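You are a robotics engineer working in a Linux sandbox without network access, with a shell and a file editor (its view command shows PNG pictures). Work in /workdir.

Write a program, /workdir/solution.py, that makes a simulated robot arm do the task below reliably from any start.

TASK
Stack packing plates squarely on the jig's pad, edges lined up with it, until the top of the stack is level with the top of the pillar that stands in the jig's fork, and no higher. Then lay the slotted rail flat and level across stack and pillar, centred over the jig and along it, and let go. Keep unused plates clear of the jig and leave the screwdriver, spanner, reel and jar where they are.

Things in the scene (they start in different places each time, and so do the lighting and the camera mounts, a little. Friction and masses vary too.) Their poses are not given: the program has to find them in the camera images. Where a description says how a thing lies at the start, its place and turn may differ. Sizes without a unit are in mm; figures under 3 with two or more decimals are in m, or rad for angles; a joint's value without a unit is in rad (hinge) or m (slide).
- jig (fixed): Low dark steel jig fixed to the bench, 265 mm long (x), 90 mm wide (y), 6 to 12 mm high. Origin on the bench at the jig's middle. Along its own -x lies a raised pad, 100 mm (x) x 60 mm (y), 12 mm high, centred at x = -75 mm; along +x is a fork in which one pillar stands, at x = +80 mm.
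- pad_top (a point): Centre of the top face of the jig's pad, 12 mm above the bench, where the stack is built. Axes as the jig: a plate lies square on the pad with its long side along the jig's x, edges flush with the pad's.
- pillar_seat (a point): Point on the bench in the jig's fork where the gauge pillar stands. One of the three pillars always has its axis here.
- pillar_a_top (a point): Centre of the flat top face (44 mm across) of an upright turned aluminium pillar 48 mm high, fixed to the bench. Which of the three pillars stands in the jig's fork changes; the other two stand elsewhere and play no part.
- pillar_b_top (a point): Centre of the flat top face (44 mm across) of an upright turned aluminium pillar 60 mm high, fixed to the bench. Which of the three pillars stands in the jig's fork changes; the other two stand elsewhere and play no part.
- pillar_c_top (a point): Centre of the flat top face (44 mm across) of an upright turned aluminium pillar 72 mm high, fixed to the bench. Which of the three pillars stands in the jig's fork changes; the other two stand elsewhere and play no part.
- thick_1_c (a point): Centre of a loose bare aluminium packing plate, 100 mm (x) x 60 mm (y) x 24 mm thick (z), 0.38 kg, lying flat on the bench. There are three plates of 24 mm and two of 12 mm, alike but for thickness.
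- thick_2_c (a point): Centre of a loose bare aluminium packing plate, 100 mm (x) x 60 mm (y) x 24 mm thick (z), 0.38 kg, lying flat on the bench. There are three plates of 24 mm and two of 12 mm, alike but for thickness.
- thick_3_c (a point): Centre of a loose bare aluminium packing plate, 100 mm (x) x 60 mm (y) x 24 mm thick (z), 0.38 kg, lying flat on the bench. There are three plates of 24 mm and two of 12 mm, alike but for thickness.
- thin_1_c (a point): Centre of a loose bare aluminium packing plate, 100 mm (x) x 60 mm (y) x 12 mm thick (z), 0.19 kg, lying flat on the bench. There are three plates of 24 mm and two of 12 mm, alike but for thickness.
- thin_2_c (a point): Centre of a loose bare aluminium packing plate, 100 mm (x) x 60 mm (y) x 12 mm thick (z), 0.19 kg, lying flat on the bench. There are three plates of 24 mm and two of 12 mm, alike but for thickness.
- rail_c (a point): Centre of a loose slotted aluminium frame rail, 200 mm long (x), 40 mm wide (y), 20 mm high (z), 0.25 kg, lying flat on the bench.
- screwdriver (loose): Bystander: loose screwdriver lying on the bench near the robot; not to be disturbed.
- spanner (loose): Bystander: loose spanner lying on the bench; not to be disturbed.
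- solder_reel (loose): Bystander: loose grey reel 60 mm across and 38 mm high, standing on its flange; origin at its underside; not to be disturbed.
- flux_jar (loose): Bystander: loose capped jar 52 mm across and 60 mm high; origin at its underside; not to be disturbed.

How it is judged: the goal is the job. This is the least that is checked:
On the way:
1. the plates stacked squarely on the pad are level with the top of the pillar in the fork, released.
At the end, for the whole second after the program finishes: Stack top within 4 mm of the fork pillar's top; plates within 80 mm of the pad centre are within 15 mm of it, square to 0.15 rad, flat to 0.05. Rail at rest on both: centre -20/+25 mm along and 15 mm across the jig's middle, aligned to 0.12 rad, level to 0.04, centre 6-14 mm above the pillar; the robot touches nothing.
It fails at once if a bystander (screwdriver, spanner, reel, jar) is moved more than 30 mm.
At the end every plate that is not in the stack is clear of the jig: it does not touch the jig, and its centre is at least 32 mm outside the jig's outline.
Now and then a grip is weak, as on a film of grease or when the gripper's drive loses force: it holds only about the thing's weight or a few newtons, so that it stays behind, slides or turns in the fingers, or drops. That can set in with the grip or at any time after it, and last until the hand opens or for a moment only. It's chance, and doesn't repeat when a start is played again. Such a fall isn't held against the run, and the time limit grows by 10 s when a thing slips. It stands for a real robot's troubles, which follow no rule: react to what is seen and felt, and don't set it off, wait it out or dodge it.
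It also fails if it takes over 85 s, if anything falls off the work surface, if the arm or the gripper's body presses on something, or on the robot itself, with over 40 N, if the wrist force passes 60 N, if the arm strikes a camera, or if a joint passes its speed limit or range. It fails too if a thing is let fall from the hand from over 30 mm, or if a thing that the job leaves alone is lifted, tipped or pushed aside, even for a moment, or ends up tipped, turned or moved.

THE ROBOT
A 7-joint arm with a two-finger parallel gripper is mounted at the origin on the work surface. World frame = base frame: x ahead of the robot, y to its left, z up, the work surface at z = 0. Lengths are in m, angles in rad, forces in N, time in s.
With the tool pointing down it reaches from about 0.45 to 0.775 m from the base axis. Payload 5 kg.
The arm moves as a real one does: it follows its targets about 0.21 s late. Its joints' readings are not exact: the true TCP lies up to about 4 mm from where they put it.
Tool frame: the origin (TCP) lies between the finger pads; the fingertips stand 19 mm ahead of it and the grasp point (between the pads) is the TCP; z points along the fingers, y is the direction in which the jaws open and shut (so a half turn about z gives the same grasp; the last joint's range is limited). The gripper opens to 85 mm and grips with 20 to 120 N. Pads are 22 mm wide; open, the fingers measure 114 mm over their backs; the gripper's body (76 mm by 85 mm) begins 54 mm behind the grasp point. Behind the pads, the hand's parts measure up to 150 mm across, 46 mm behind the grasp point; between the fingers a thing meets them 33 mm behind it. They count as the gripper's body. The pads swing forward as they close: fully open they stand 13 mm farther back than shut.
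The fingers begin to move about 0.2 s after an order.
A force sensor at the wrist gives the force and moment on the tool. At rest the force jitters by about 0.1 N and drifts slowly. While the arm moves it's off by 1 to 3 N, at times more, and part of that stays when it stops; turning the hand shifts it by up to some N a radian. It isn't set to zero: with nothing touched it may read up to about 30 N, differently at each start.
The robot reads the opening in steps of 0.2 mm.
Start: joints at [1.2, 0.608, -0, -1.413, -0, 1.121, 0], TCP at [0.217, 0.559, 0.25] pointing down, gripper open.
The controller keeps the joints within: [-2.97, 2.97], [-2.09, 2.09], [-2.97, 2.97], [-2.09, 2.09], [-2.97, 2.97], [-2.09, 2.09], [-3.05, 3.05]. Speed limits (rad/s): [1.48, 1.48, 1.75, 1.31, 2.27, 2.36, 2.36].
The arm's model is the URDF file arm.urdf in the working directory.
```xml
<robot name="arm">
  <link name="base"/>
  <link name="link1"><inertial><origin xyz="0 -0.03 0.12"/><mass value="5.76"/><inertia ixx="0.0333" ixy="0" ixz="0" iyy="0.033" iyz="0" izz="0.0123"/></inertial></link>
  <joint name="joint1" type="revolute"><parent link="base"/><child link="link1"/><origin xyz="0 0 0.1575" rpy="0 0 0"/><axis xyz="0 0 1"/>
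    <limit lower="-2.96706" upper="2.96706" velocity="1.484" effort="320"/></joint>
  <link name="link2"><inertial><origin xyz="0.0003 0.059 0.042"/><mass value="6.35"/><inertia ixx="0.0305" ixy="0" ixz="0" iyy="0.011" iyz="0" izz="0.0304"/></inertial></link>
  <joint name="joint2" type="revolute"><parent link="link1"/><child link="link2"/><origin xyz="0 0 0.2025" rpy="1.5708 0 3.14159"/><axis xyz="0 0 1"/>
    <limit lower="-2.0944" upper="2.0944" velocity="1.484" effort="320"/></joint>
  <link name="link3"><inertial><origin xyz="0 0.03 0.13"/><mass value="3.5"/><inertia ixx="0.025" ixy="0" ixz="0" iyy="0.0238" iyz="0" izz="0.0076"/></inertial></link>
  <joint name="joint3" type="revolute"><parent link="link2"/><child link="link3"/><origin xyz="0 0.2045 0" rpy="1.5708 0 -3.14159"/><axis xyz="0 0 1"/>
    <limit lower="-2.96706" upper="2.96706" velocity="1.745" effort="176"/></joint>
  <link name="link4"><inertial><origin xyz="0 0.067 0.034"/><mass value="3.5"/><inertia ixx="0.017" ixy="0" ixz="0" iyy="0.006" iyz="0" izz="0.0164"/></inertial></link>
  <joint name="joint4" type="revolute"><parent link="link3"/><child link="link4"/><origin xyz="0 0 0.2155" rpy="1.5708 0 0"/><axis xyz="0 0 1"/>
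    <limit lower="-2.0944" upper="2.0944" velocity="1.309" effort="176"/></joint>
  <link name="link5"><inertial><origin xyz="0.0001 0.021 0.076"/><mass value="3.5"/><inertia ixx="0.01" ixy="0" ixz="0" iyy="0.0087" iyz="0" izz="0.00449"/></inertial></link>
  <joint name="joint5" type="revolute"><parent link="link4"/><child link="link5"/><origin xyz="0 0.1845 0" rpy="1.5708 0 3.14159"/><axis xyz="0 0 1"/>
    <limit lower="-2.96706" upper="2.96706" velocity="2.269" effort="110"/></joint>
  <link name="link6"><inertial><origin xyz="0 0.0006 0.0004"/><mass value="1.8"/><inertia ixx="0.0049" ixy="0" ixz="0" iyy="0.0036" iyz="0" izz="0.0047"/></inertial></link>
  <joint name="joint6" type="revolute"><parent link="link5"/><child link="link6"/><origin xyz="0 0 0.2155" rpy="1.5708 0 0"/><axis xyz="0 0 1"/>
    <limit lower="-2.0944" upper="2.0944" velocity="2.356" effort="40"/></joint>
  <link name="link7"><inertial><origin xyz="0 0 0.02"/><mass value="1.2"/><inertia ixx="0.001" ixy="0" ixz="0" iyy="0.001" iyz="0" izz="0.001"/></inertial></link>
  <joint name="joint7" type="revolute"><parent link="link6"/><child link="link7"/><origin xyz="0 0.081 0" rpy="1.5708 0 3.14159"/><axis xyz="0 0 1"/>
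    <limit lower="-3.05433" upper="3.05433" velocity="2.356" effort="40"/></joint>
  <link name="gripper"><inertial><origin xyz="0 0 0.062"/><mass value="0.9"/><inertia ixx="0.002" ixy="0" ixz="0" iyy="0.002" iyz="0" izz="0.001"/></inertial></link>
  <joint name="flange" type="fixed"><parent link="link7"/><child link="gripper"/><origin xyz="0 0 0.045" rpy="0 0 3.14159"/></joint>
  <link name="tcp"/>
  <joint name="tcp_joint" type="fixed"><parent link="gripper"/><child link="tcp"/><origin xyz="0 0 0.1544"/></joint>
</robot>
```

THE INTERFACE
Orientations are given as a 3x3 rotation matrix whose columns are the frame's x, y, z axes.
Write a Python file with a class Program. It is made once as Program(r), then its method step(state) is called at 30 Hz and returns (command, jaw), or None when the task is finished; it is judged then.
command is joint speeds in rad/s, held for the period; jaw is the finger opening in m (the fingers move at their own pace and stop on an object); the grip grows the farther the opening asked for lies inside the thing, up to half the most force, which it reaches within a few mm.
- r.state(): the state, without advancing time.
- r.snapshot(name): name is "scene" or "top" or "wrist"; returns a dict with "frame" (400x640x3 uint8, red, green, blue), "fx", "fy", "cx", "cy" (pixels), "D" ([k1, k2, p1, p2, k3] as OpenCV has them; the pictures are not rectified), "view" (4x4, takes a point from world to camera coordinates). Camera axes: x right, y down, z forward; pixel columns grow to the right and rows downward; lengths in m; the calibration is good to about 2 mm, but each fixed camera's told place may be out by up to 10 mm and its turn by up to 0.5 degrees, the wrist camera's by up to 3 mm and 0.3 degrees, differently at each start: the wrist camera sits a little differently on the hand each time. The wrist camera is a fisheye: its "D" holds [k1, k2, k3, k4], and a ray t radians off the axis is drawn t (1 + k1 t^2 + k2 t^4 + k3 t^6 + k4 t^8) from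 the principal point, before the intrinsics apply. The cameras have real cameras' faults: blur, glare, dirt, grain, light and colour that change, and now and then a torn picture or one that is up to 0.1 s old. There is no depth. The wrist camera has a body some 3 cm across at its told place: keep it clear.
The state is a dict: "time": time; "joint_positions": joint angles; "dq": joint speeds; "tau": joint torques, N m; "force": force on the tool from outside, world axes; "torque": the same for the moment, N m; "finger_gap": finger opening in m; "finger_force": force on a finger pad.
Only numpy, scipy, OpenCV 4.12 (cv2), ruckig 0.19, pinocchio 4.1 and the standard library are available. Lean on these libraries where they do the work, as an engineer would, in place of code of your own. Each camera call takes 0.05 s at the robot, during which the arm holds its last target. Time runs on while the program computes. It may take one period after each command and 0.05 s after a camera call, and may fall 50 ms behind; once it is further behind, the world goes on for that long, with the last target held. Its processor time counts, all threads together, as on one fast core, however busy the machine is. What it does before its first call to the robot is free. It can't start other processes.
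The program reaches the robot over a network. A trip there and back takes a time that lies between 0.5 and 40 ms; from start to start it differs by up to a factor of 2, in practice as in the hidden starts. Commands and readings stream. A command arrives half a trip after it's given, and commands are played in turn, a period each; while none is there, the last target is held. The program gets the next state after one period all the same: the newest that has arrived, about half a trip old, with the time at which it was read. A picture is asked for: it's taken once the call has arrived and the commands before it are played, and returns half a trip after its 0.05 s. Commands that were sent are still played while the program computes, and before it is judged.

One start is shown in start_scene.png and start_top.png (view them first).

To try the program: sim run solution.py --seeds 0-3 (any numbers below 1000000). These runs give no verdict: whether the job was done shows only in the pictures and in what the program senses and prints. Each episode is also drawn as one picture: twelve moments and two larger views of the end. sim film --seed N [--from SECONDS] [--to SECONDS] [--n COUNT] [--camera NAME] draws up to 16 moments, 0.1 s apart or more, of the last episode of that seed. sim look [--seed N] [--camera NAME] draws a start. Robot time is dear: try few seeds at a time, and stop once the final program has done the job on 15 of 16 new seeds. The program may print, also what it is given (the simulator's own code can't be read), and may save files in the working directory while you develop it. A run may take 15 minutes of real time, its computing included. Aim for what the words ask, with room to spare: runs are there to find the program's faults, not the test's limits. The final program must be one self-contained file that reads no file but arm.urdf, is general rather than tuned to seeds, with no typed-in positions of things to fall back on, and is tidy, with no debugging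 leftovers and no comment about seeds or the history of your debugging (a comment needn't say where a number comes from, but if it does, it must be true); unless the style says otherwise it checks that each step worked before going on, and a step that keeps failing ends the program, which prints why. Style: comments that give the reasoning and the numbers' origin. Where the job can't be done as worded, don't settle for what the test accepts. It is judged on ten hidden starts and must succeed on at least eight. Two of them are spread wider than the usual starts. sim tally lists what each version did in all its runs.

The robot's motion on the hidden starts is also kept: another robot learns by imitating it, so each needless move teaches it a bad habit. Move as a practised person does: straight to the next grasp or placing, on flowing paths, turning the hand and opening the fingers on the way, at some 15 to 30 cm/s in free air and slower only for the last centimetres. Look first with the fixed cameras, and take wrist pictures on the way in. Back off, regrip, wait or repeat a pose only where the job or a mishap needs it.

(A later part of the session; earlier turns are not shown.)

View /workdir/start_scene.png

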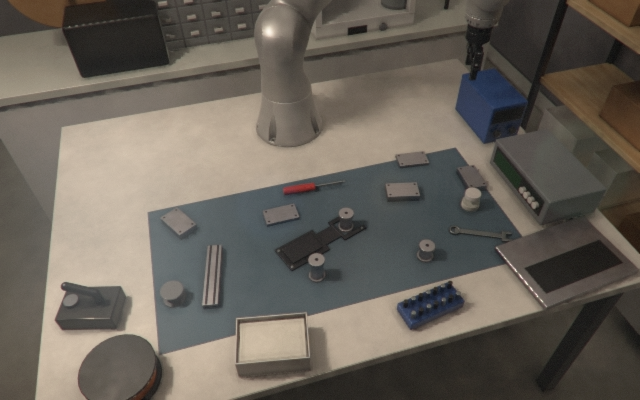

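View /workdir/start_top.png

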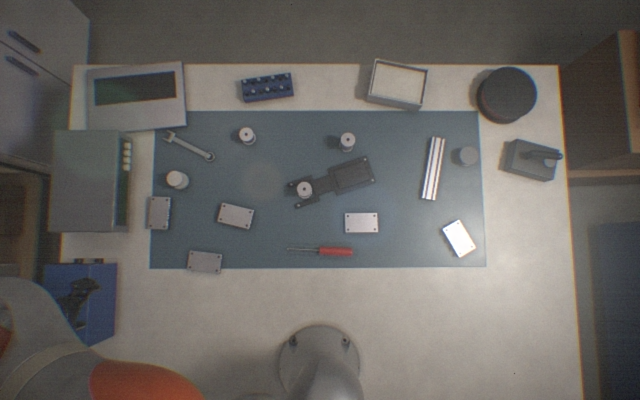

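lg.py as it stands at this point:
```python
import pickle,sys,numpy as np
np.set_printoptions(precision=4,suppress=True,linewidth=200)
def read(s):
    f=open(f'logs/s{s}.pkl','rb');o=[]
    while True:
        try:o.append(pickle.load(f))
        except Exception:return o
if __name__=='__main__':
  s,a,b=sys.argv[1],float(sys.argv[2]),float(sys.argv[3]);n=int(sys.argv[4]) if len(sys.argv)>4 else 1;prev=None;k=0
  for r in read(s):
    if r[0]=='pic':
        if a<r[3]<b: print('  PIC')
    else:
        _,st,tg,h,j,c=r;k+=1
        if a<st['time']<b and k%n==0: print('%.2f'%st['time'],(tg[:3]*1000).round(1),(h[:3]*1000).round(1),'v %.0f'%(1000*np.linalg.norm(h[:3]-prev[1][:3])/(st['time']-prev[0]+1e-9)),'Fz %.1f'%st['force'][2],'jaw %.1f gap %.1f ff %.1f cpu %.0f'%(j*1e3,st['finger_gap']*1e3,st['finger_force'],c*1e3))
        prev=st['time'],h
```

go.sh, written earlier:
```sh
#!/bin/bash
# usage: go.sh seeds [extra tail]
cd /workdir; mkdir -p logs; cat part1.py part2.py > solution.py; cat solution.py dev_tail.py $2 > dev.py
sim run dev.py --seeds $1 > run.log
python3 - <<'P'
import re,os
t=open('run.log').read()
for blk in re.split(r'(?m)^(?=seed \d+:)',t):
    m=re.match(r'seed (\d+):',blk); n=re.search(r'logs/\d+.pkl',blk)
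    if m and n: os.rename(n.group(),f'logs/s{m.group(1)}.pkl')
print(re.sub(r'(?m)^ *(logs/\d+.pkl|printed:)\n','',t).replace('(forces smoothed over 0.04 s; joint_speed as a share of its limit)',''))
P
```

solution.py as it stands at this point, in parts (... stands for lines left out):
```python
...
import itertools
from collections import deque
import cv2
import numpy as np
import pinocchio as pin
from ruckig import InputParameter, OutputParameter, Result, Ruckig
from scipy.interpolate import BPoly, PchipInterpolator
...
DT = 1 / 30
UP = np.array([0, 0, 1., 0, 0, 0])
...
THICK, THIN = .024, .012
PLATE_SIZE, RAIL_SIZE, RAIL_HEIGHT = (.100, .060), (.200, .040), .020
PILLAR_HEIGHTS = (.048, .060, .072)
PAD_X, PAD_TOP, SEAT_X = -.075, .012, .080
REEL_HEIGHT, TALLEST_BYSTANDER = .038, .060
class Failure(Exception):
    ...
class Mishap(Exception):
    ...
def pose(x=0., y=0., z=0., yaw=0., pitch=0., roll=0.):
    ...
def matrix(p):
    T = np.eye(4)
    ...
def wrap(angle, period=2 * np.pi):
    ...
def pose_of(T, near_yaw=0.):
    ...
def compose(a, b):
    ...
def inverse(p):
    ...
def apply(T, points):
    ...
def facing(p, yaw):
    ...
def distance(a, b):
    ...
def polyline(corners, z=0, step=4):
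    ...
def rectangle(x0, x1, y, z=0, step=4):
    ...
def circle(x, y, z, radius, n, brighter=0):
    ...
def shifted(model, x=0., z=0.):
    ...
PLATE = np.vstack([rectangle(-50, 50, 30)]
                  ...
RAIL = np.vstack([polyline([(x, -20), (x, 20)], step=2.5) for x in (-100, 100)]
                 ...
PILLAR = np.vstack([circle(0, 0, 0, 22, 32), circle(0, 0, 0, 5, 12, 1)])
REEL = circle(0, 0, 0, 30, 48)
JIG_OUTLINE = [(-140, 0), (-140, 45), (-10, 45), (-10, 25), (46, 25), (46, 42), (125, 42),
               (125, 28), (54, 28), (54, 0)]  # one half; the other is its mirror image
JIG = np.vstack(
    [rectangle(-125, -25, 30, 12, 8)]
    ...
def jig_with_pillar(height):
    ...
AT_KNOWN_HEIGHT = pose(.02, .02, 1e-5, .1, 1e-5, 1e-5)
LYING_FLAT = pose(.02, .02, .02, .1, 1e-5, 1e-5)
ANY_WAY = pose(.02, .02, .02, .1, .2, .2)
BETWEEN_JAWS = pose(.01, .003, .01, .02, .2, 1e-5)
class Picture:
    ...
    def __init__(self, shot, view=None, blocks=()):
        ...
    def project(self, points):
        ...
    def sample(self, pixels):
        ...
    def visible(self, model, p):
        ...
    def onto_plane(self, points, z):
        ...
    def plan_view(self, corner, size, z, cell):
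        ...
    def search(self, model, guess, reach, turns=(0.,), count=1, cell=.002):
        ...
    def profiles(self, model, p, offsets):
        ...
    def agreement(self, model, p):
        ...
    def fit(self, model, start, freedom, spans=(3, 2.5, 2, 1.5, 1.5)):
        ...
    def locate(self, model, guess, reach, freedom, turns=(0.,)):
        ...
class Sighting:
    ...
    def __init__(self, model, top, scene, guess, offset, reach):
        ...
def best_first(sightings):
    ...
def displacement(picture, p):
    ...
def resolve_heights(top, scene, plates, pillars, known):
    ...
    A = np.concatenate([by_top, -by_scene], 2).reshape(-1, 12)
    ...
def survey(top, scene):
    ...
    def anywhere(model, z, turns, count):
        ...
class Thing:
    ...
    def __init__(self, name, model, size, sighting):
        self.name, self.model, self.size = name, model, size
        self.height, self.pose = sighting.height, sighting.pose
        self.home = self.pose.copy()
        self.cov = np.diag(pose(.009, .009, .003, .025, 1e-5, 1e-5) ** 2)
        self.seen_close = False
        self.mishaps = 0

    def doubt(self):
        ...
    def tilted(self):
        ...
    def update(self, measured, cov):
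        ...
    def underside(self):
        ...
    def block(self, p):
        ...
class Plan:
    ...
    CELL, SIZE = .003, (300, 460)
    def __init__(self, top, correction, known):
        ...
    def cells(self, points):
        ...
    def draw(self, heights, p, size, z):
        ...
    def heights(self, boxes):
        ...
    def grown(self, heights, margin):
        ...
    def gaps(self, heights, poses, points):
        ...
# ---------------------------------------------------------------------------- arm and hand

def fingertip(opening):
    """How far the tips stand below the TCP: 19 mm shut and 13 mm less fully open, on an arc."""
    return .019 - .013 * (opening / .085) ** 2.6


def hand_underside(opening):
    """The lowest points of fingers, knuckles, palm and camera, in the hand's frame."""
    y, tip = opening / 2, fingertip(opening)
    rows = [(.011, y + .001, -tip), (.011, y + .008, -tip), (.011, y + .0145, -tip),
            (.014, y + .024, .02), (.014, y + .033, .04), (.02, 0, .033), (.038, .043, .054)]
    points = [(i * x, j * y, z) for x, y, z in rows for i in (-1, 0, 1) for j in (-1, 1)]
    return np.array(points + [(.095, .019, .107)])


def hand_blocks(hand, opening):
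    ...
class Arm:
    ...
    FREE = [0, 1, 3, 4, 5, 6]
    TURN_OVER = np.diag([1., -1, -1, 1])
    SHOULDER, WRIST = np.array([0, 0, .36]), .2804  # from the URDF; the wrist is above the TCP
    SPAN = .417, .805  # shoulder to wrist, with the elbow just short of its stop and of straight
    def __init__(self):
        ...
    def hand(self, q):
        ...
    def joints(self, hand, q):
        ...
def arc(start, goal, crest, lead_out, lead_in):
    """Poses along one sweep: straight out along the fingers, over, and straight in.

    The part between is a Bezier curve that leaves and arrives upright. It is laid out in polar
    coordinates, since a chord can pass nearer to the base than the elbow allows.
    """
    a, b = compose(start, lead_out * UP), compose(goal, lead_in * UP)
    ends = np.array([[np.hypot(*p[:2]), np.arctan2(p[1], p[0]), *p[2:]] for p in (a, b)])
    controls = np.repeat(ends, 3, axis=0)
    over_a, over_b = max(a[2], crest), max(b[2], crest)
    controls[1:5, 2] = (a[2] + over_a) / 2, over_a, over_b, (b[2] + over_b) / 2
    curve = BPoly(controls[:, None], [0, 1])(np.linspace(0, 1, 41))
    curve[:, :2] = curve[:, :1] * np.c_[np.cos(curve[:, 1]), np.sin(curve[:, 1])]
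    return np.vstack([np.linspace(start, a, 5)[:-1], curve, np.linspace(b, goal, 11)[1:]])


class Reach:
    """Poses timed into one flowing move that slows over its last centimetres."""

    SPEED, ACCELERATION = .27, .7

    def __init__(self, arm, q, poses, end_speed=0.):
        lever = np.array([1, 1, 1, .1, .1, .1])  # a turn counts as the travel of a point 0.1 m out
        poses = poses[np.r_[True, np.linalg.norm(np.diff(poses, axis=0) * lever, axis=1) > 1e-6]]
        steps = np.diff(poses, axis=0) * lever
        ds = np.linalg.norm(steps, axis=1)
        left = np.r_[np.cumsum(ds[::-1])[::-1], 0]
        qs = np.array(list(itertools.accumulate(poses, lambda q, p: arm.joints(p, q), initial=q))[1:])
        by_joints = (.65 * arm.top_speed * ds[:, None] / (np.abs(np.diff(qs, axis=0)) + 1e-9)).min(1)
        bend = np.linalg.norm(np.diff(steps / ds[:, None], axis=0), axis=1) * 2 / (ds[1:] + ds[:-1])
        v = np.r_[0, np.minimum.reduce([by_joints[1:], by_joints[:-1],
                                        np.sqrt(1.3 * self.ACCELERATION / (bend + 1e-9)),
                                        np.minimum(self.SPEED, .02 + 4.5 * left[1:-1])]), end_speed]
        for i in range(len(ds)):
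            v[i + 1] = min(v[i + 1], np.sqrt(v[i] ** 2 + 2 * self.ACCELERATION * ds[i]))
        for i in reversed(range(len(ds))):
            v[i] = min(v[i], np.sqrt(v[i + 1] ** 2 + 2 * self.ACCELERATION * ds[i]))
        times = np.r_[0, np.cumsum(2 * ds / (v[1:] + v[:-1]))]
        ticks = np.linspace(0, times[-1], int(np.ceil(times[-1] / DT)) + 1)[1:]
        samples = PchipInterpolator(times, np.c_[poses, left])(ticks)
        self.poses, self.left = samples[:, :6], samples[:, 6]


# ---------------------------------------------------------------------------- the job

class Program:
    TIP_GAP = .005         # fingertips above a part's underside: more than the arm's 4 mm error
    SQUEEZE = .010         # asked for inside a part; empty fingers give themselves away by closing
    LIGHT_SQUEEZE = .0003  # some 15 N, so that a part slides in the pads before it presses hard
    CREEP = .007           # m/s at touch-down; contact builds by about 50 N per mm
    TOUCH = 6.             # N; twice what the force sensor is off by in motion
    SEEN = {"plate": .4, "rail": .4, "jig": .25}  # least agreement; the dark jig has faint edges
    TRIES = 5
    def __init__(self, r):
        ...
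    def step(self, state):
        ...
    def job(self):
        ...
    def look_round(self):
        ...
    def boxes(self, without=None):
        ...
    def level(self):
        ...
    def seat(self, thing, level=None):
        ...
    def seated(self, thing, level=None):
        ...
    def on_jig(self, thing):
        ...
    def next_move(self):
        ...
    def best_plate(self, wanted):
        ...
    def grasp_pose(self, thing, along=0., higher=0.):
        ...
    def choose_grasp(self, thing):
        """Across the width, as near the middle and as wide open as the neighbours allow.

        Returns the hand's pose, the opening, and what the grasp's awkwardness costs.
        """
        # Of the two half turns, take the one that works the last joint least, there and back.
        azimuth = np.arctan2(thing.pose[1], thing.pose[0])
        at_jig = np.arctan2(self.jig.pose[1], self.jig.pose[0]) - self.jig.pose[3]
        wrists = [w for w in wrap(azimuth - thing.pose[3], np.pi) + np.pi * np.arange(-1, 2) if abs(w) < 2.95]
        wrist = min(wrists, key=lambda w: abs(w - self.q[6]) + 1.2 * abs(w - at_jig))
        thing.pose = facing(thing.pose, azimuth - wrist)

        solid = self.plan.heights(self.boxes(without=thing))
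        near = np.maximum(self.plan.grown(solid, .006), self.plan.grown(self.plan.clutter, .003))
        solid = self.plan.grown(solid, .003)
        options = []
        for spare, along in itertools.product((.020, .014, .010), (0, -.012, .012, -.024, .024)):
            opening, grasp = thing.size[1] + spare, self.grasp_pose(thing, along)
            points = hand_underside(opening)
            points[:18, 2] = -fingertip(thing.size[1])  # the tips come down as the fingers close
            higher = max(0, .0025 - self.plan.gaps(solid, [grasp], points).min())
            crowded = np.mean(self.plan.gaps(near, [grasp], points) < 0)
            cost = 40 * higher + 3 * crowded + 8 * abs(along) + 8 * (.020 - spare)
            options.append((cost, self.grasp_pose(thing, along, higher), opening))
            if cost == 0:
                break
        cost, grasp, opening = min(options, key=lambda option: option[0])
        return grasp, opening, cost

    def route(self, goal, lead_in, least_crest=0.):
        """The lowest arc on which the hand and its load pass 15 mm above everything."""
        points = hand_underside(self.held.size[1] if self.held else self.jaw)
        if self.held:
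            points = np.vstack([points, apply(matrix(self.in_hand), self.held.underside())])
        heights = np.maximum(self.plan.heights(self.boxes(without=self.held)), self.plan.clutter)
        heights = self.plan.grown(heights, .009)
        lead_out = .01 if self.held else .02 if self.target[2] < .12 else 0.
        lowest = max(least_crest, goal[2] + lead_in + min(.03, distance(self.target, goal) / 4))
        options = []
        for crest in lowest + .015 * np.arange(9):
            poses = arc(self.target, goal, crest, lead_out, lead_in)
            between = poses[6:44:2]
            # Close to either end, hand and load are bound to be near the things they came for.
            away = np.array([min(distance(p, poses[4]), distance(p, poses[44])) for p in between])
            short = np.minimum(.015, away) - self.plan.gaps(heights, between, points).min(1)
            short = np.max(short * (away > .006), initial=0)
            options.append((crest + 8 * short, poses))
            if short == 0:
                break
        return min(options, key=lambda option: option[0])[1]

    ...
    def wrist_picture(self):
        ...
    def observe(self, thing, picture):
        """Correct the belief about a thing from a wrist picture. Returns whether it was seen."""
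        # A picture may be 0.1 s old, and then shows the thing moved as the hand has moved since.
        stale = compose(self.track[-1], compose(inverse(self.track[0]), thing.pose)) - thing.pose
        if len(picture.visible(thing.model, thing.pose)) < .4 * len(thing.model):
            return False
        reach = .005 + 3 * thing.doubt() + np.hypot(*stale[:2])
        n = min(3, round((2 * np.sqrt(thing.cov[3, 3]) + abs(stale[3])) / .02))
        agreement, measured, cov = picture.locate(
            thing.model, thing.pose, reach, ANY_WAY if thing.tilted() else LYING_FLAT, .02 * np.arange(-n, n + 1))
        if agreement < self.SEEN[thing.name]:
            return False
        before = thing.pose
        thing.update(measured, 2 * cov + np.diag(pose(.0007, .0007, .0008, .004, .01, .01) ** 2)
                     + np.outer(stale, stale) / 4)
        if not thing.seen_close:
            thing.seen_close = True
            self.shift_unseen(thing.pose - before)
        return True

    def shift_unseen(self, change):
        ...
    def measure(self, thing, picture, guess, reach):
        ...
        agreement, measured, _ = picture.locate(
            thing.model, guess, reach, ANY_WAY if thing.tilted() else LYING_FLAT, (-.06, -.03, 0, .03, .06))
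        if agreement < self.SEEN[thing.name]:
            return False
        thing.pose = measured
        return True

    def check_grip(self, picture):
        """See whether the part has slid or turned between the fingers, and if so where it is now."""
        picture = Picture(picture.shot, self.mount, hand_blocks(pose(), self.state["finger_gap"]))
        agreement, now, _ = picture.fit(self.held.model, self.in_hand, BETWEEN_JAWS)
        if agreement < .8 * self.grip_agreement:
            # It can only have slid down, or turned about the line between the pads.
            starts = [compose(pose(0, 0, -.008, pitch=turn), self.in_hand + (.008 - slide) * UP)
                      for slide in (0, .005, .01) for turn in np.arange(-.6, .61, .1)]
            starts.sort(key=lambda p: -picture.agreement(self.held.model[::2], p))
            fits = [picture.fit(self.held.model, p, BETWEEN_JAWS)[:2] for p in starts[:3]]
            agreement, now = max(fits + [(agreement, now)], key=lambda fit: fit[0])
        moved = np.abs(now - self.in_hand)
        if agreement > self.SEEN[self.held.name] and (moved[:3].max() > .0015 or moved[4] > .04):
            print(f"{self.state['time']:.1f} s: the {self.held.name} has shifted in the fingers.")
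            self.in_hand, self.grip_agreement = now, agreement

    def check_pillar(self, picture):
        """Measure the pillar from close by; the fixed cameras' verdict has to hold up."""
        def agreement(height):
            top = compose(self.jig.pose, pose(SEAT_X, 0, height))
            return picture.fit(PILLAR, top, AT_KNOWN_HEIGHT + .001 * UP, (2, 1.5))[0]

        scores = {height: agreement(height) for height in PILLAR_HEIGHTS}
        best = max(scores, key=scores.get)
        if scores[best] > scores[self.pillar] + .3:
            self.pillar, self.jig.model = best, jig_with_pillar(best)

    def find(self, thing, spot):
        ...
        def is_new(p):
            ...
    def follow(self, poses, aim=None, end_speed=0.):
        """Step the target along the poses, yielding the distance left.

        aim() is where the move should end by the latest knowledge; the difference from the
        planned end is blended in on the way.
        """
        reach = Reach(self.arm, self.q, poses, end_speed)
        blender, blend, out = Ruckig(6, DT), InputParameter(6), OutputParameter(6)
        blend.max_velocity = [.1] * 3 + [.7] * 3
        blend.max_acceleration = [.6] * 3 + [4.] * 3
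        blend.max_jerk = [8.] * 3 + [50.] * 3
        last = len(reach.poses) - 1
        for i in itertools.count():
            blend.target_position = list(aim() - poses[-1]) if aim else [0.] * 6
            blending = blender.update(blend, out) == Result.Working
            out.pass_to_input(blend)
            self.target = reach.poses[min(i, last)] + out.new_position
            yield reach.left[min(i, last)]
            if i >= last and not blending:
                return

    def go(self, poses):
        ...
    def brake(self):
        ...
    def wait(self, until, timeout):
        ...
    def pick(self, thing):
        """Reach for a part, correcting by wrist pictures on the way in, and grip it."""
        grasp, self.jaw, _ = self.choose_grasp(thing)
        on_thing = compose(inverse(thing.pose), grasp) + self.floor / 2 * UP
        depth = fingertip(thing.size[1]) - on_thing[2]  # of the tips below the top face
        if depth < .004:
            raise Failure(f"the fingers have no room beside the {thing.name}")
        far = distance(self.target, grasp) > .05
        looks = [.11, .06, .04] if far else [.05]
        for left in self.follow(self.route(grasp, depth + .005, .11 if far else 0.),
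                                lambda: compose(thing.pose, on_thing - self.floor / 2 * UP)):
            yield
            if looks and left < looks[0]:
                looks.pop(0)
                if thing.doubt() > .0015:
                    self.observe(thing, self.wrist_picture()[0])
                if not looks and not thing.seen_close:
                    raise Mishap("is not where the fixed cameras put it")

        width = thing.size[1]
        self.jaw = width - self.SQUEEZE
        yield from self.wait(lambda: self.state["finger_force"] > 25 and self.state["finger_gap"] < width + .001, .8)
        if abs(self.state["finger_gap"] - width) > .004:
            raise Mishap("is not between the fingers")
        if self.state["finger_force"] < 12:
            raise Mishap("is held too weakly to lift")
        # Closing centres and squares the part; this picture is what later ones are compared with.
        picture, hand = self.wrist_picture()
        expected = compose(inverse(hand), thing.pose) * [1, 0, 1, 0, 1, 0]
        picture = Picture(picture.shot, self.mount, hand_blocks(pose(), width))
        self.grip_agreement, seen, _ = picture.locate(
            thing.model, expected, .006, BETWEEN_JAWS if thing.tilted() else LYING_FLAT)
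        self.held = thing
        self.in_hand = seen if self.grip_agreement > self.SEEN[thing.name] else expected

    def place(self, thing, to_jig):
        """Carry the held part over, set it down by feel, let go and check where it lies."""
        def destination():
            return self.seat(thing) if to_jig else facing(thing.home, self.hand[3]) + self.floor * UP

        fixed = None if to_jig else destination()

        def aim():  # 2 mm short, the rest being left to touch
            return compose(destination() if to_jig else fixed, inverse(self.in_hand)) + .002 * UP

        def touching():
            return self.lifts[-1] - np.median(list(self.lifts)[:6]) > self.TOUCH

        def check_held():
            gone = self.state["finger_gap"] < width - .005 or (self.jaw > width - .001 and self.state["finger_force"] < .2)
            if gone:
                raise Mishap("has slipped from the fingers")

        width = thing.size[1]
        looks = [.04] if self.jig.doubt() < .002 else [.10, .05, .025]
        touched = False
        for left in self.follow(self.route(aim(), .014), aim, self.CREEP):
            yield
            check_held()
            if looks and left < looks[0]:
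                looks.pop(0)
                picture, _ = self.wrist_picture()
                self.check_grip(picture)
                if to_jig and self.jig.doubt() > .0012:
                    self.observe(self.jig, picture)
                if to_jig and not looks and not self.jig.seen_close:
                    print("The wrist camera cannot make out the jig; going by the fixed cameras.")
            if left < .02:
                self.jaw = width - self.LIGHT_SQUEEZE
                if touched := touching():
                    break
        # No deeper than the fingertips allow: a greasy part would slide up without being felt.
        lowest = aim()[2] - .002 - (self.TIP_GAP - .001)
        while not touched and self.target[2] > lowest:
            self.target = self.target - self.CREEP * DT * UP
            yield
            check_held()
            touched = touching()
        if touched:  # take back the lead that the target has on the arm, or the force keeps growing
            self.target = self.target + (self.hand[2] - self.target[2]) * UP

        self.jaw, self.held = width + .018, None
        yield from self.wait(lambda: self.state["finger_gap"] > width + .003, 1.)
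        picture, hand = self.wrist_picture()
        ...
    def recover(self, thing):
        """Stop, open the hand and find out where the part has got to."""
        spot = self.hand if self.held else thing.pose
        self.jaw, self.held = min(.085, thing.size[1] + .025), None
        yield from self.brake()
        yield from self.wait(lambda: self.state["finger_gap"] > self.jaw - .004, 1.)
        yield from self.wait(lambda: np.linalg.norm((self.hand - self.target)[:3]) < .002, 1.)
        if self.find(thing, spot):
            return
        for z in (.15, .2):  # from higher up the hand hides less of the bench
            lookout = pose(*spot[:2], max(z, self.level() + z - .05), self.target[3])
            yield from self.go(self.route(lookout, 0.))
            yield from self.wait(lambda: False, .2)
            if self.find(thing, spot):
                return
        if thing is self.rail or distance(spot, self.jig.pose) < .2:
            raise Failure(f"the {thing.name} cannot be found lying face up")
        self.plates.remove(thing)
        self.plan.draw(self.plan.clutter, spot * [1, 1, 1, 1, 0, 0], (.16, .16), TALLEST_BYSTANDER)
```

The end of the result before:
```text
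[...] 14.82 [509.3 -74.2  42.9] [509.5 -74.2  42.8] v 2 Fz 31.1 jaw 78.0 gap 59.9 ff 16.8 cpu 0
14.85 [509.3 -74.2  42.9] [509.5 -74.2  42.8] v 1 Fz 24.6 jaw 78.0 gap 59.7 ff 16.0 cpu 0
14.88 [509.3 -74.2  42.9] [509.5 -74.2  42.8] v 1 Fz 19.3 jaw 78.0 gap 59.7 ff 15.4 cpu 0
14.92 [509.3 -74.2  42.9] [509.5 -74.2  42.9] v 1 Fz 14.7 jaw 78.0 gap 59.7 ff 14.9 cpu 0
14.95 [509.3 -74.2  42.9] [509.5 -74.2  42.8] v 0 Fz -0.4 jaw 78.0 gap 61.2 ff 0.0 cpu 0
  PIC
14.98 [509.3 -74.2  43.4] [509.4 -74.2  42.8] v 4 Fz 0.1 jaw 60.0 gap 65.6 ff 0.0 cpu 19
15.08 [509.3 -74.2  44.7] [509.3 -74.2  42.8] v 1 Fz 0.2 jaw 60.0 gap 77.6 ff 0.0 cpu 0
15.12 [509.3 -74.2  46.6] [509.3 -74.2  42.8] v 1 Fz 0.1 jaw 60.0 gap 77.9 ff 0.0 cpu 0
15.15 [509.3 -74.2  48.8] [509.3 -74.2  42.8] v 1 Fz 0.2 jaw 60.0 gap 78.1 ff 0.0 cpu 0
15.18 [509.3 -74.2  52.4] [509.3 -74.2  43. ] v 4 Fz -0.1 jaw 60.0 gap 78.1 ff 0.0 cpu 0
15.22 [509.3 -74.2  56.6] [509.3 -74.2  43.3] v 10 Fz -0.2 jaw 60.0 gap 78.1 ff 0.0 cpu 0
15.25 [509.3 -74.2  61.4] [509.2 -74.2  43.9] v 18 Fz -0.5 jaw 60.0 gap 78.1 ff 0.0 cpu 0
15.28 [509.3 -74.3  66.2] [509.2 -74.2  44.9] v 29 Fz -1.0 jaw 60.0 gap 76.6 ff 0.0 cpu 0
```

```bash
cd /workdir; cat > a7.py <<'E'
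from solution import *
from lg import read
L=read(3);A=Arm();pics=[r for r in L if r[0]=='pic' and r[1]=='wrist']
mount=pics[0][2]['view']@matrix(A.hand([r for r in L if r[0]=='st'][0][1]['joint_positions']))
ims=[]
for ts,m,ih,w in(((6.1,8.6),PLATE,pose(-.0002,-.0013,-.0079,.0076),.058),((12.3,14.2),PLATE,pose(.0002,-.0012,.0039),.058),((18,21),RAIL,pose(.0008,-.0013,-.0037,.003),.038)):
  for r in pics:
    if ts[0]<r[3]<ts[1]:
        P=Picture(r[2],mount,hand_blocks(pose(),w));q,p,c=P.fit(m,ih,BETWEEN_JAWS)
        print('%.2f old %.2f new %.2f'%(r[3],P.agreement(P.visible(m,ih),ih),q),(p-ih)*1000,np.sqrt(np.diag(c))*1000)
        o=cv2.resize(r[2]['frame'][100:300,270:410,::-1],None,fx=3,fy=3,interpolation=cv2.INTER_CUBIC)
        for u in P.project(apply(matrix(ih),P.visible(m,ih)[:,:3])): cv2.circle(o,(int((u[0]-270+.5)*3),int((u[1]-100+.5)*3)),1,(0,0,255),-1)
        ims.append(o)
cv2.imwrite('a.png',np.vstack([np.hstack(ims[:4]),np.hstack(ims[4:8])]))
E
python3 a7.py; python3 lg.py 3 20.4 21.5 3
```

View /workdir/a.png

```text
6.17 old 0.92 new 0.92 [  0.1521  -0.0119  -0.8807   0.6932 -25.9876   0.    ] [ 0.3289  0.2513  1.7469  6.1948 50.9097  0.01  ]
8.03 old 0.90 new 0.89 [  0.3545  -0.0179  -2.0484   2.0454 -44.2073   0.    ] [ 0.3837  0.2614  1.9359  6.464  55.3279  0.01  ]
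8.30 old 0.89 new 0.89 [  0.2576   0.0659  -1.4422  -3.2807 -20.882    0.    ] [ 0.3415  0.2621  1.9998  6.6419 56.7818  0.01  ]
8.50 old 0.91 new 0.90 [  0.3481   0.081   -1.3951  -1.0708 -28.6993   0.    ] [ 0.3416  0.2539  1.9379  6.3604 54.8927  0.01  ]
12.42 old 0.93 new 0.93 [  0.0647   0.0124  -0.4613   0.5714 -14.3104   0.    ] [ 0.2624  0.2441  1.4603  5.8417 41.425   0.01  ]
13.58 old 0.82 new 0.82 [  0.2589  -0.3313  -0.8954   7.8729 -27.8499   0.    ] [ 0.3069  0.259   1.7037  6.6079 47.2784  0.01  ]
18.04 old 0.90 new 0.90 [-0.0614  0.01   -0.3472  0.4871 -5.0695  0.    ] [ 0.2655  0.2922  1.6108  4.5939 25.8244  0.01  ]
20.07 old 0.81 new 0.81 [ 0.0096  0.2692  0.5543 -5.0682 24.0661  0.    ] [ 0.3541  0.3078  1.7161  5.1204 28.008   0.01  ]
20.50 [504.5  -0.   76. ] [506.8  -3.   89.5] v 73 Fz -1.6 jaw 39.7 gap 39.4 ff 27.5 cpu 0
20.60 [504.5  -0.   73.6] [505.4  -1.2  83.7] v 58 Fz -2.4 jaw 39.7 gap 39.7 ff 11.1 cpu 0
20.70 [504.5  -0.   72.8] [504.8  -0.5  78.9] v 43 Fz -2.6 jaw 39.7 gap 39.7 ff 11.0 cpu 0
20.80 [504.5  -0.   72.1] [504.6  -0.2  75.8] v 27 Fz -3.0 jaw 39.7 gap 39.7 ff 11.0 cpu 0
20.90 [504.5  -0.   71.4] [504.5  -0.1  73.9] v 16 Fz -2.4 jaw 39.7 gap 39.7 ff 11.0 cpu 0
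21.00 [504.5  -0.   70.7] [504.5  -0.1  72.7] v 10 Fz -2.3 jaw 39.7 gap 39.7 ff 11.0 cpu 0
21.10 [504.5  -0.   70. ] [504.5  -0.   71.8] v 8 Fz -2.1 jaw 39.7 gap 39.7 ff 11.0 cpu 0
21.20 [504.5  -0.   71.1] [504.5  -0.   71.1] v 6 Fz 15.6 jaw 58.0 gap 39.7 ff 12.9 cpu 0
21.30 [504.5  -0.   71.1] [504.7  -0.   70.9] v 3 Fz 26.8 jaw 58.0 gap 39.7 ff 14.0 cpu 0
21.40 [504.5  -0.   71.1] [504.7  -0.   71. ] v 1 Fz 10.5 jaw 58.0 gap 39.7 ff 12.0 cpu 0
  PIC
```

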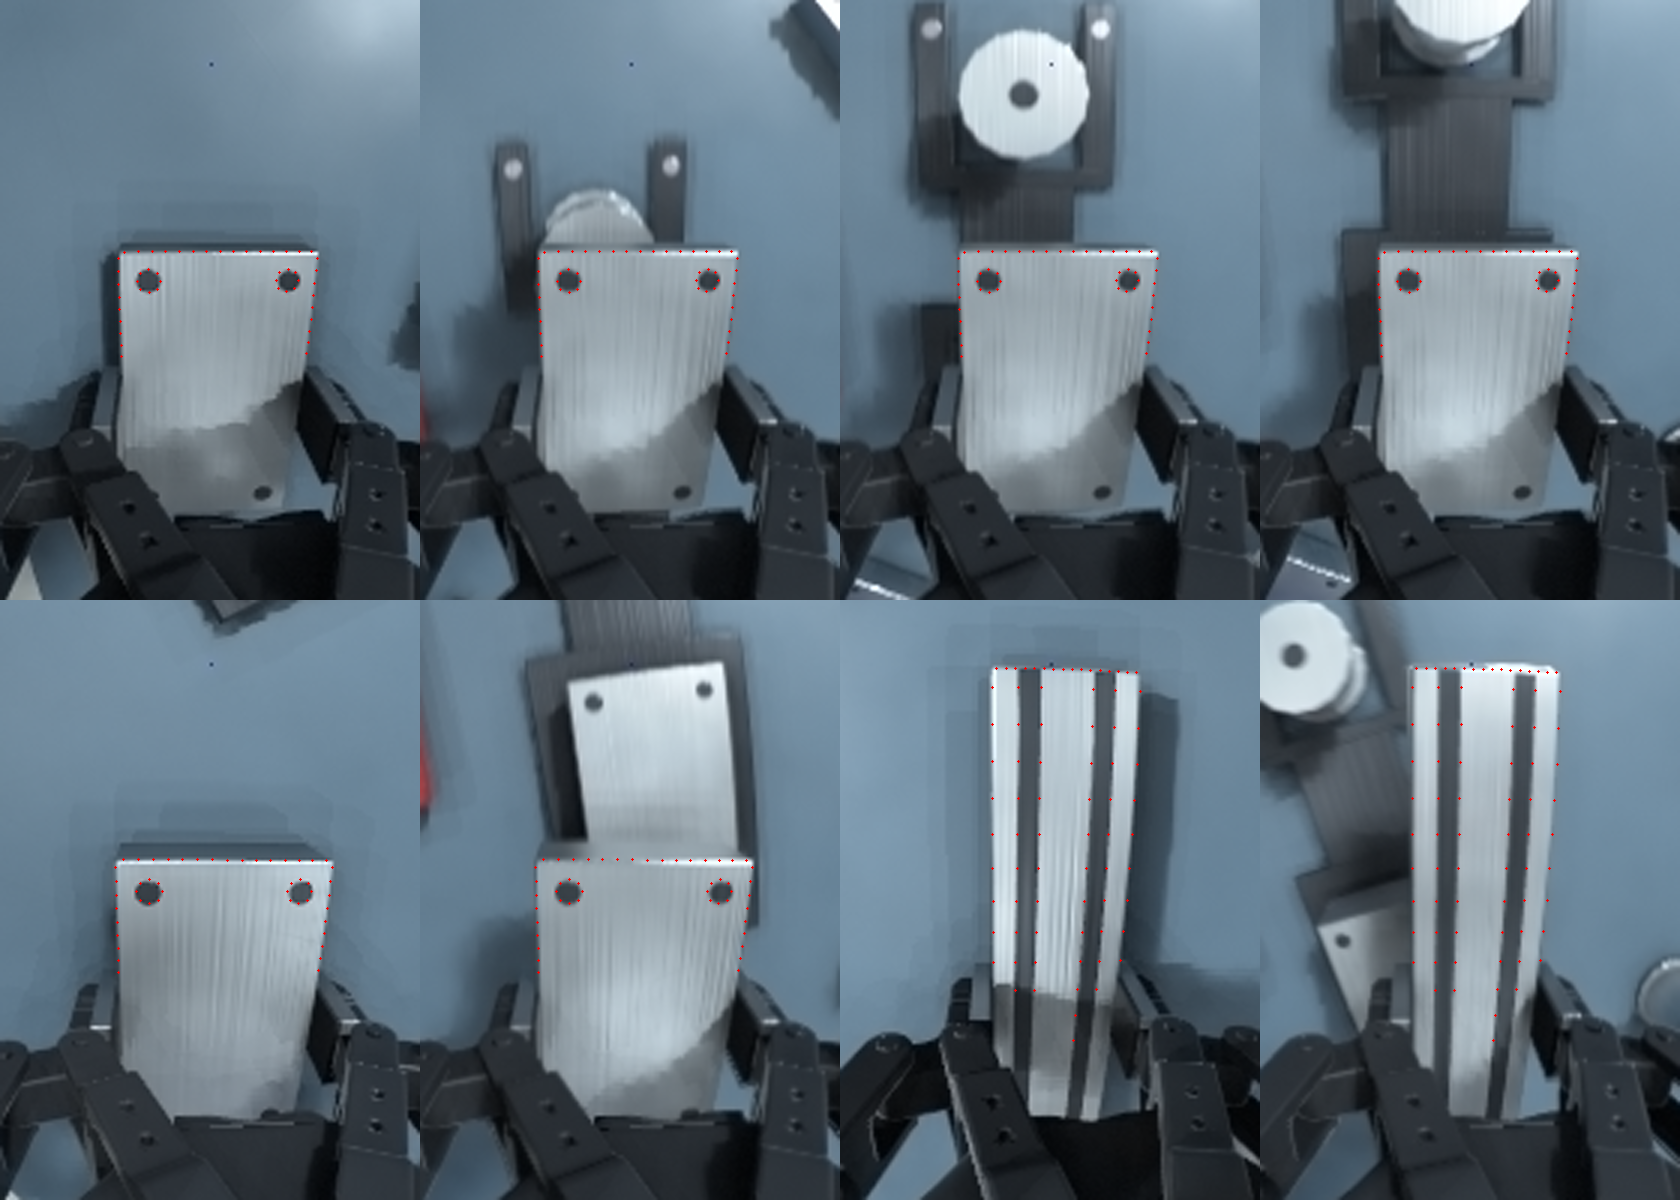

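```bash
cd /workdir; python3 - <<'E'
t=open('part2.py').read()
def rep(a,b):
    global t
    assert t.count(a)==1,(t.count(a),a)
    t=t.replace(a,b)
def between(a,b,new):
    global t
    i=t.index(a);j=t.index(b,i);t=t[:i]+new+t[j:]
between("    def check_grip(","    def check_pillar",'''    def check_grip(self, picture):
        """See whether the part has slid or turned between the fingers, and if so where it is now."""
        picture = Picture(picture.shot, self.mount, hand_blocks(pose(), self.state["finger_gap"]))
        model = self.held.model
        as_before = picture.agreement(picture.visible(model, self.in_hand), self.in_hand)
        if as_before > .85 * self.grip_agreement:
            return
        # It can only have slid down, or turned about the line between the pads.
        starts = [compose(pose(0, 0, -.008, pitch=turn), self.in_hand + (.008 - slide) * UP)
                  for slide in (0, .004, .008, .012) for turn in np.arange(-.6, .61, .1)]
        near_end = model[model[:, 0] > .015]
        starts.sort(key=lambda p: -picture.agreement(near_end, p))
        agreement, now, _ = max((picture.fit(model, p, BETWEEN_JAWS) for p in starts[:4]), key=lambda fit: fit[0])
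        # Height and tilt are hard to tell apart from here, so only a clearly better fit counts.
        if agreement > max(as_before + .12, self.SEEN[self.held.name]):
            print(f"{self.state['time']:.1f} s: the {self.held.name} has shifted in the fingers.")
            self.in_hand, self.grip_agreement = now, agreement

''')
rep('''        before = thing.pose
''','''        # Two pictures taken at different speeds would not agree if either were old.
        if thing.last_fix is not None and np.linalg.norm((measured - thing.last_fix)[:3]) < .0025:
            stale = stale / 10
        before, thing.last_fix = thing.pose, measured
''')
rep("        self.seen_close = False\n","        self.seen_close, self.last_fix = False, None  # by the wrist camera\n")
rep('''        ticks = np.linspace(0, times[-1], int(np.ceil(times[-1] / DT)) + 1)[1:]
        samples = PchipInterpolator(times, np.c_[poses, left])(ticks)
        self.poses, self.left = samples[:, :6], samples[:, 6]
''','''        self.duration = times[-1]
        self.pose_at, self.left_at = PchipInterpolator(times, poses), PchipInterpolator(times, left)
''')
between("        last = len(reach.poses) - 1","    def go(",'''        t, pace = 0., 1.
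        while True:
            blend.target_position = list(aim() - poses[-1]) if aim else [0.] * 6
            blending = blender.update(blend, out) == Result.Working
            out.pass_to_input(blend)
            t = min(t + pace * DT, reach.duration)
            self.target, left = reach.pose_at(t) + out.new_position, reach.left_at(t)
            yield left
            if t == reach.duration and not blending:
                return
            # A large correction that comes late has to be finished before the last centimetres.
            pending = np.linalg.norm(np.subtract(blend.target_position, out.new_position)[:3])
            pace = np.clip(pace + (-.25 if pending > .005 + max(0, left - .04) / 2 else .15), .1, 1)

''')
rep("def route(self, goal, lead_in, least_crest=0.):","def route(self, goal, opening, lead_in, least_crest=0.):")
rep("hand_underside(self.held.size[1] if self.held else self.jaw)","hand_underside(opening)")
rep("self.route(lookout, 0.)","self.route(lookout, self.jaw, 0.)")
between("        grasp, self.jaw, _ = self.choose_grasp(thing)","        width = thing.size[1]\n        self.jaw = width - self.SQ",'''        grasp, opening, _ = self.choose_grasp(thing)
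        on_thing = compose(inverse(thing.pose), grasp) + self.floor / 2 * UP
        depth = fingertip(thing.size[1]) - on_thing[2]  # of the tips below the top face
        if depth < .004:
            raise Failure(f"the fingers have no room beside the {thing.name}")
        start = self.target
        far = distance(start, grasp) > .05
        # Pictures are due this far before the tips pass the top face; the first comes earlier
        # while there is only the fixed cameras' word to go by.
        looks = deque([.105 if thing.doubt() > .007 else .075, .04, .022] if far else [.035])
        for left in self.follow(self.route(grasp, max(opening, self.jaw), depth + .005, .11 if far else 0.),
                                lambda: compose(thing.pose, on_thing - self.floor / 2 * UP)):
            # The fingers may still be astride the last part, and must not narrow until past it.
            if opening > self.jaw or not far or self.target[2] > start[2] + .03 or distance(self.target, start) > .04:
                self.jaw = opening
            yield
            if looks and left < depth + looks[0]:
                looks.popleft()
                if thing.doubt() > .0015:
                    self.observe(thing, self.wrist_picture()[0])
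                if len(looks) < 2 and not thing.seen_close:
                    raise Mishap("is not where the fixed cameras put it")

''')
between("    def place(self","        # No deeper than",'''    def place(self, thing, to_jig):
        """Carry the held part over, set it down by feel, let go and check where it lies."""
        width = thing.size[1]
        home = facing(thing.home, self.hand[3]) + self.floor * UP

        def aim():
            return compose(self.seat(thing) if to_jig else home, inverse(self.in_hand)) + self.HOVER * UP

        def touching():
            return self.lifts[-1] - np.median(list(self.lifts)[:6]) > self.TOUCH

        def check_held():
            if self.state["finger_gap"] < width - .005 or self.state["finger_force"] < .2:
                raise Mishap("has slipped from the fingers")

        looks = deque([.04] if self.jig.doubt() < .002 else [.07, .035, .02])
        lifted = self.hand[2] + .008  # by when the force on the pads has settled
        grips, upset, touched = deque(maxlen=5), False, False
        for left in self.follow(self.route(aim(), width, .014), aim, self.CREEP):
            yield
            check_held()
            # A steady grip's force is constant to a fraction of a newton. If it wavers, the part
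            # may have moved, so that calls for a picture as soon as it is steady again.
            grips.append(self.state["finger_force"])
            lifted = -np.inf if self.hand[2] > lifted else lifted
            steady = np.ptp(grips) < 1.5
            upset |= min(grips) < 20 or (not steady and self.hand[2] > lifted)
            due = looks and left < looks[0]
            if due:
                looks.popleft()
                due = self.jig.doubt() > .0015 or left > .025
            if due or (upset and steady and left > .02 and len(grips) == grips.maxlen):
                picture, _ = self.wrist_picture()
                self.check_grip(picture)
                upset = False
                grips.clear()
                if due and to_jig and self.jig.doubt() > .0015:
                    self.observe(self.jig, picture)
            if left < .02:
                self.jaw = width - self.LIGHT_SQUEEZE
                if touched := touching():
                    break
''')
rep("lowest = aim()[2] - .002 - (self.TIP_GAP - .001)","lowest = aim()[2] - self.HOVER - (self.TIP_GAP - .001)")
rep("    LIGHT_SQUEEZE = .0003  # some 15 N, so that a part slides in the pads before it presses hard\n","    LIGHT_SQUEEZE = .0002  # some 10 N, so that a part slides in the pads before it presses hard\n    HOVER = .0015          # a carry ends this much short of contact, the rest being left to touch\n")
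open('part2.py','w').write(t)
E
./go.sh 0-2,7
```

```text
seed 0: ran (21.21 s, 0.53 s of it while the program computed)
  peaks : {'wrist_N': 24.41, 'joint_speed': 0.48}
    0.00 pillar 0.06 jig [0.503  0.078  1.2469] [(0.024, 0.54, -0.33), (0.012, 0.4, -0.36), (0.012, 0.43, 0.25), (0.024, 0.45, 0.41), (0.024, 0.3, 0.34)]
    0.00 pick plate 0.024 [0.45 0.41 0.25] open 0.08 cost 0.00
    2.15  obs plate True 0.77 meas [-3.1 -7.3  5.1 -7.9] doubt 3.8 z 0.148
    2.48  obs plate True 0.76 meas [-0.4  2.4  2.4  8. ] doubt 1.1 z 0.105
    3.55  held 0.85 [-0.3 -1.6  2.6  5.2 -0.   0. ] floor 2.8 z 22.0
    5.54  obs jig True 0.64 meas [-0.2  0.3 -2.2  9.3] doubt 4.1 z 0.101
    5.77  obs jig True 0.57 meas [-0.6 -2.1 -0.3  1. ] doubt 1.1 z 0.089
    7.13  obs jig True 0.67 meas [ 2.2  2.1 -0.7 -2.7] doubt 0.6 z 0.034
    7.13  placed err [-2.   0.1 -0.9 -2.8] touch dz -0.7 Fmax 22
    7.13 pick plate 0.024 [ 0.53 -0.33 -0.3 ] open 0.08 cost 0.00
    8.83  obs plate True 0.74 meas [  0.2   8.    3.7 -26.7] doubt 3.8 z 0.090
    9.03  obs plate True 0.80 meas [ 1.   0.6  0.3 13.1] doubt 3.1 z 0.083
    9.19  obs plate True 0.84 meas [ 0.3 -0.2  0.3 10.9] doubt 1.3 z 0.075
    10.22  held 0.92 [-0.2 -1.5  4.   8.1 -0.   0. ] floor 3.4 z 20.7
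    13.42  obs jig True 0.69 meas [ 0.6 -0.   0.4 -1.9] doubt 0.5 z 0.056
    13.42  placed err [-0.  -0.  -0.4 -0.2] touch dz -1.0 Fmax 27
    13.42 pick rail 0.02 [ 0.46 -0.22  0.14] open 0.06 cost 0.00
    14.65  obs rail True 0.80 meas [-0.4  3.   4.6 -7.4] doubt 3.6 z 0.096
    14.84  obs rail True 0.80 meas [-1.   0.3  5.   4.2] doubt 1.2 z 0.088
    15.94  held 0.89 [ 0.6 -1.8 -5.   3.8  0.   0. ] floor 3.9 z 25.8
    18.90  placed err [-0.  -0.3 -1.6 -0.7] touch dz -0.7 Fmax 17
    Done: 2 plates and the rail on the 60 mm pillar.
seed 1: ran (24.05 s, 0.49 s of it while the program computed)
  peaks : {'wrist_N': 25.31, 'joint_speed': 0.65}
    0.00 pillar 0.06 jig [ 0.4589 -0.0053  1.5601] [(0.024, 0.51, -0.44), (0.024, 0.45, 0.21), (0.012, 0.51, 0.44), (0.012, 0.35, -0.31), (0.024, 0.33, 0.38)]
    0.00 pick plate 0.024 [ 0.45  0.21 -0.17] open 0.08 cost 0.00
    2.64  obs plate True 0.85 meas [ -2.   -7.1  -0.8 -14.5] doubt 4.3 z 0.131
    2.93  obs plate True 0.87 meas [  0.5  -2.3  -1.2 -10.8] doubt 1.2 z 0.101
    4.03  held 0.91 [ 0.4  0.8  3.6  6.8 -0.1  0. ] floor 0.7 z 18.4
    4.6 s: the plate has slipped from the fingers.
    5.06  find True [ 0.4519  0.2057  0.0225  2.9645 -0.      0.    ] spot [0.4529 0.2035 0.044 ] hand [0.463  0.1699 0.088  0.0289]
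    5.06 pick plate 0.024 [ 0.45  0.21 -0.18] open 0.08 cost 0.00
    5.79  obs plate True 0.87 meas [ 0.2 -0.   1.3  5. ] doubt 0.8 z 0.094
    6.89  held 0.91 [ 0.2  0.7  4.1  4.3 -0.   0. ] floor 0.7 z 17.9
    8.72  obs jig True 0.59 meas [-1.4 -4.9 -4.5 -3.7] doubt 3.2 z 0.098
    8.95  obs jig True 0.64 meas [-0.1 -3.6 -0.4 14.5] doubt 1.0 z 0.087
    10.14  obs jig True 0.57 meas [ 2.1  1.2  2.4 -6.3] doubt 0.6 z 0.030
    10.14  placed err [-0.9  0.7  0.1  0.9] touch dz -0.9 Fmax 23
    10.14 pick plate 0.024 [ 0.5  -0.45  1.31] open 0.08 cost 0.00
    11.81  obs plate True 0.86 meas [ -1.4  -1.1   3.3 -12. ] doubt 4.6 z 0.090
    12.01  obs plate True 0.91 meas [ 0.3 -1.9  0.2 -1.7] doubt 1.3 z 0.083
    13.14  held 0.92 [-0.6  1.   4.2  1.  -0.1  0. ] floor -0.6 z 18.8
    16.27  obs jig True 0.64 meas [ 0.6 -0.2  1.1 -3.9] doubt 0.4 z 0.054
    16.27  placed err [-0.2 -0.  -0.4  3.4] touch dz -0.8 Fmax 26
    16.27 pick rail 0.02 [ 0.61 -0.25  1.83] open 0.06 cost 0.00
    17.43  obs rail False hidden meas  doubt 5.0 z 0.096
    17.66  obs rail True 0.87 meas [  2.8  -4.   -1.9 -12.9] doubt 4.0 z 0.087
    17.82  obs rail True 0.85 meas [ 2.8 -2.3 -1.   5.8] doubt 1.4 z 0.075
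    18.79  held 0.90 [ 0.1  1.  -2.7 -1.7 -0.2 -0. ] floor -1.1 z 21.5
    21.75  placed err [-0.3  0.  -0.1  3.8] touch dz -1.2 Fmax 22
    Done: 2 plates and the rail on the 60 mm pillar.
seed 2: ran (25.42 s, 0.49 s of it while the program computed)
  peaks : {'wrist_N': 36.57, 'joint_speed': 0.58}
    0.00 pillar 0.072 jig [ 0.4423 -0.027   1.3074] [(0.024, 0.53, -0.4), (0.024, 0.55, 0.19), (0.024, 0.32, -0.32), (0.012, 0.36, 0.23), (0.012, 0.51, 0.48)]
    0.00 pick plate 0.012 [0.36 0.23 0.71] open 0.08 cost 0.00
    2.40  obs plate True 0.86 meas [ -3.6 -11.1  -0.4 -18.4] doubt 4.4 z 0.133
    2.69  obs plate True 0.89 meas [ 0.5 -3.8 -2.9 -5. ] doubt 1.2 z 0.096
    3.72  held 0.92 [ 0.6 -1.7 -8.4 -1.6 -0.  -0. ] floor 1.4 z 17.4
    5.41  obs jig True 0.64 meas [ 1.6 -3.2 -5.4 -7. ] doubt 4.2 z 0.109
    5.63  obs jig True 0.54 meas [ 0.1 -3.6 -3.4 -2.4] doubt 1.1 z 0.093
    6.83  obs jig True 0.38 meas [ 2.   4.1  3.8 -1. ] doubt 0.6 z 0.029
    6.83  placed err [-2.5  0.2  0.1  0.8] touch dz -1.5 Fmax 13
    6.83 pick plate 0.024 [ 0.32 -0.33  1.88] open 0.08 cost 0.00
    8.08  obs plate False hidden meas  doubt 5.0 z 0.093
    8.28  obs plate True 0.85 meas [ 0.2 -2.9 -0.9 -6.2] doubt 3.9 z 0.086
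    8.43  obs plate True 0.87 meas [-0.1 -1.3 -0.1  3.5] doubt 1.4 z 0.076
    9.43  held 0.90 [-0.3 -1.4  3.9 -5.2  0.   0. ] floor -2.3 z 17.7
    12.18  obs jig True 0.64 meas [-0.2 -3.1  1.9  3.1] doubt 0.5 z 0.041
    12.18  placed err [ 1.2  0.2 -0.9  0.5] touch dz -1.4 Fmax 22
    12.18 pick plate 0.024 [0.55 0.18 1.33] open 0.08 cost 0.00
    13.67  obs plate True 0.84 meas [  1.8  -1.6   2.5 -13.9] doubt 4.6 z 0.092
    13.86  obs plate True 0.87 meas [-1.  -2.9  0.6  0.5] doubt 1.2 z 0.084
    14.98  held 0.91 [-1.6 -1.5  2.8 -3.6  0.   0. ] floor -0.7 z 18.9
    18.20  obs jig True 0.61 meas [ 0.1 -1.2  0.3 -2.5] doubt 0.4 z 0.066
    18.20  placed err [ 0.6  0.2 -1.  -3.2] touch dz -1.9 Fmax 20
    18.20 pick rail 0.02 [ 0.56 -0.17  0.76] open 0.06 cost 0.00
    19.16  obs rail True 0.73 meas [ -4.8  -4.3  -0.3 -25.9] doubt 4.0 z 0.099
    19.35  obs rail True 0.82 meas [ 1.  -0.9  0.4 -2.6] doubt 1.1 z 0.092
    20.44  held 0.89 [ 0.5 -1.6 -3.9  9.4  0.1 -0. ] floor -0.9 z 22.1
    23.12  placed err [ 0.5 -0.  -0.7 -5.4] touch dz -1.4 Fmax 18
    Done: 3 plates and the rail on the 72 mm pillar.
seed 7: ran (25.96 s, 0.53 s of it while the program computed)
  peaks : {'wrist_N': 34.58, 'joint_speed': 0.65}
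    0.00 pillar 0.072 jig [0.5237 0.0538 1.4095] [(0.024, 0.47, -0.18), (0.012, 0.61, 0.33), (0.024, 0.47, 0.3), (0.012, 0.33, 0.3), (0.024, 0.46, -0.5)]
    0.00 pick plate 0.012 [0.33 0.3  1.6 ] open 0.08 cost 0.00
    2.18  obs plate True 0.87 meas [  1.1  -3.1   1.4 -20.1] doubt 3.9 z 0.142
    2.48  obs plate True 0.89 meas [-0.1  0.9 -0.2 -1. ] doubt 1.1 z 0.100
    3.52  held 0.93 [ 0.5 -0.1 -8.1  4.8 -0.   0. ] floor 0.4 z 19.3
    5.31  obs jig True 0.47 meas [  1.1  -0.5  -3.4 -15.8] doubt 4.5 z 0.107
    5.53  obs jig True 0.51 meas [ 0.7 -2.5 -1.6 -4.6] doubt 1.1 z 0.092
    6.67  obs jig True 0.59 meas [-0.6  2.1  2.6 -1.3] doubt 0.6 z 0.031
    6.67  placed err [-1.1 -0.8  1.2  3.3] touch dz -0.1 Fmax 14
    6.67 pick plate 0.024 [ 0.47 -0.19 -0.52] open 0.08 cost 0.00
    8.00  obs plate True 0.84 meas [-3.8  0.5  1.4 -7.1] doubt 2.4 z 0.093
    8.20  obs plate True 0.88 meas [ -1.1  -0.2   0.5 -15.3] doubt 0.9 z 0.086
    9.32  held 0.93 [ 0.2 -0.3  3.7 -1.4 -0.  -0. ] floor -0.5 z 18.9
    12.09  obs jig True 0.60 meas [-0.1  0.3  1.  -1.4] doubt 0.5 z 0.043
    12.09  placed err [-0.1 -0.1  0.1  8.7] touch dz -0.8 Fmax 22
    12.09 pick plate 0.024 [0.47 0.3  0.46] open 0.08 cost 0.00
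    13.69  obs plate True 0.88 meas [ 2.8 -0.8  1.1 -0.8] doubt 4.2 z 0.091
    13.88  obs plate True 0.87 meas [-0.3 -1.  -1.6  3.5] doubt 1.2 z 0.084
    15.01  held 0.92 [ -0.3  -0.3   3.8 -10.4  -0.1   0. ] floor 0.2 z 18.6
    18.18  obs jig True 0.62 meas [-0.6 -0.6  1.4 -5.2] doubt 0.4 z 0.066
    18.18  placed err [-0.  -0.3 -0.6  4.2] touch dz -1.5 Fmax 23
    18.18 pick rail 0.02 [ 0.66 -0.16 -0.2 ] open 0.06 cost 0.00
    19.44  obs rail True 0.75 meas [ -3.9  -2.3   0.5 -18.1] doubt 2.9 z 0.097
    19.67  obs rail True 0.80 meas [  0.3  -1.3   0.8 -14.7] doubt 1.0 z 0.087
    20.73  held 0.89 [ 1.  -0.4 -4.3  6.9  0.1 -0. ] floor 0.8 z 23.2
    22.3 s: the rail has shifted in the fingers.
    22.26   in hand [ 1.8 -0.2 -8.4  0.4 35.1 -0.7] 0.86
    23.66  placed err [-0.9 -0.2 -0.6  4.7] touch dz -0.7 Fmax 16
    Done: 3 plates and the rail on the 72 mm pillar.
seed 0 drawn, picture: /workdir/pics/film_28_0.png
seed 1 drawn, picture: /workdir/pics/film_28_1.png
seed 2 drawn, picture: /workdir/pics/film_28_2.png
seed 7 drawn, picture: /workdir/pics/film_28_7.png
4 run
```

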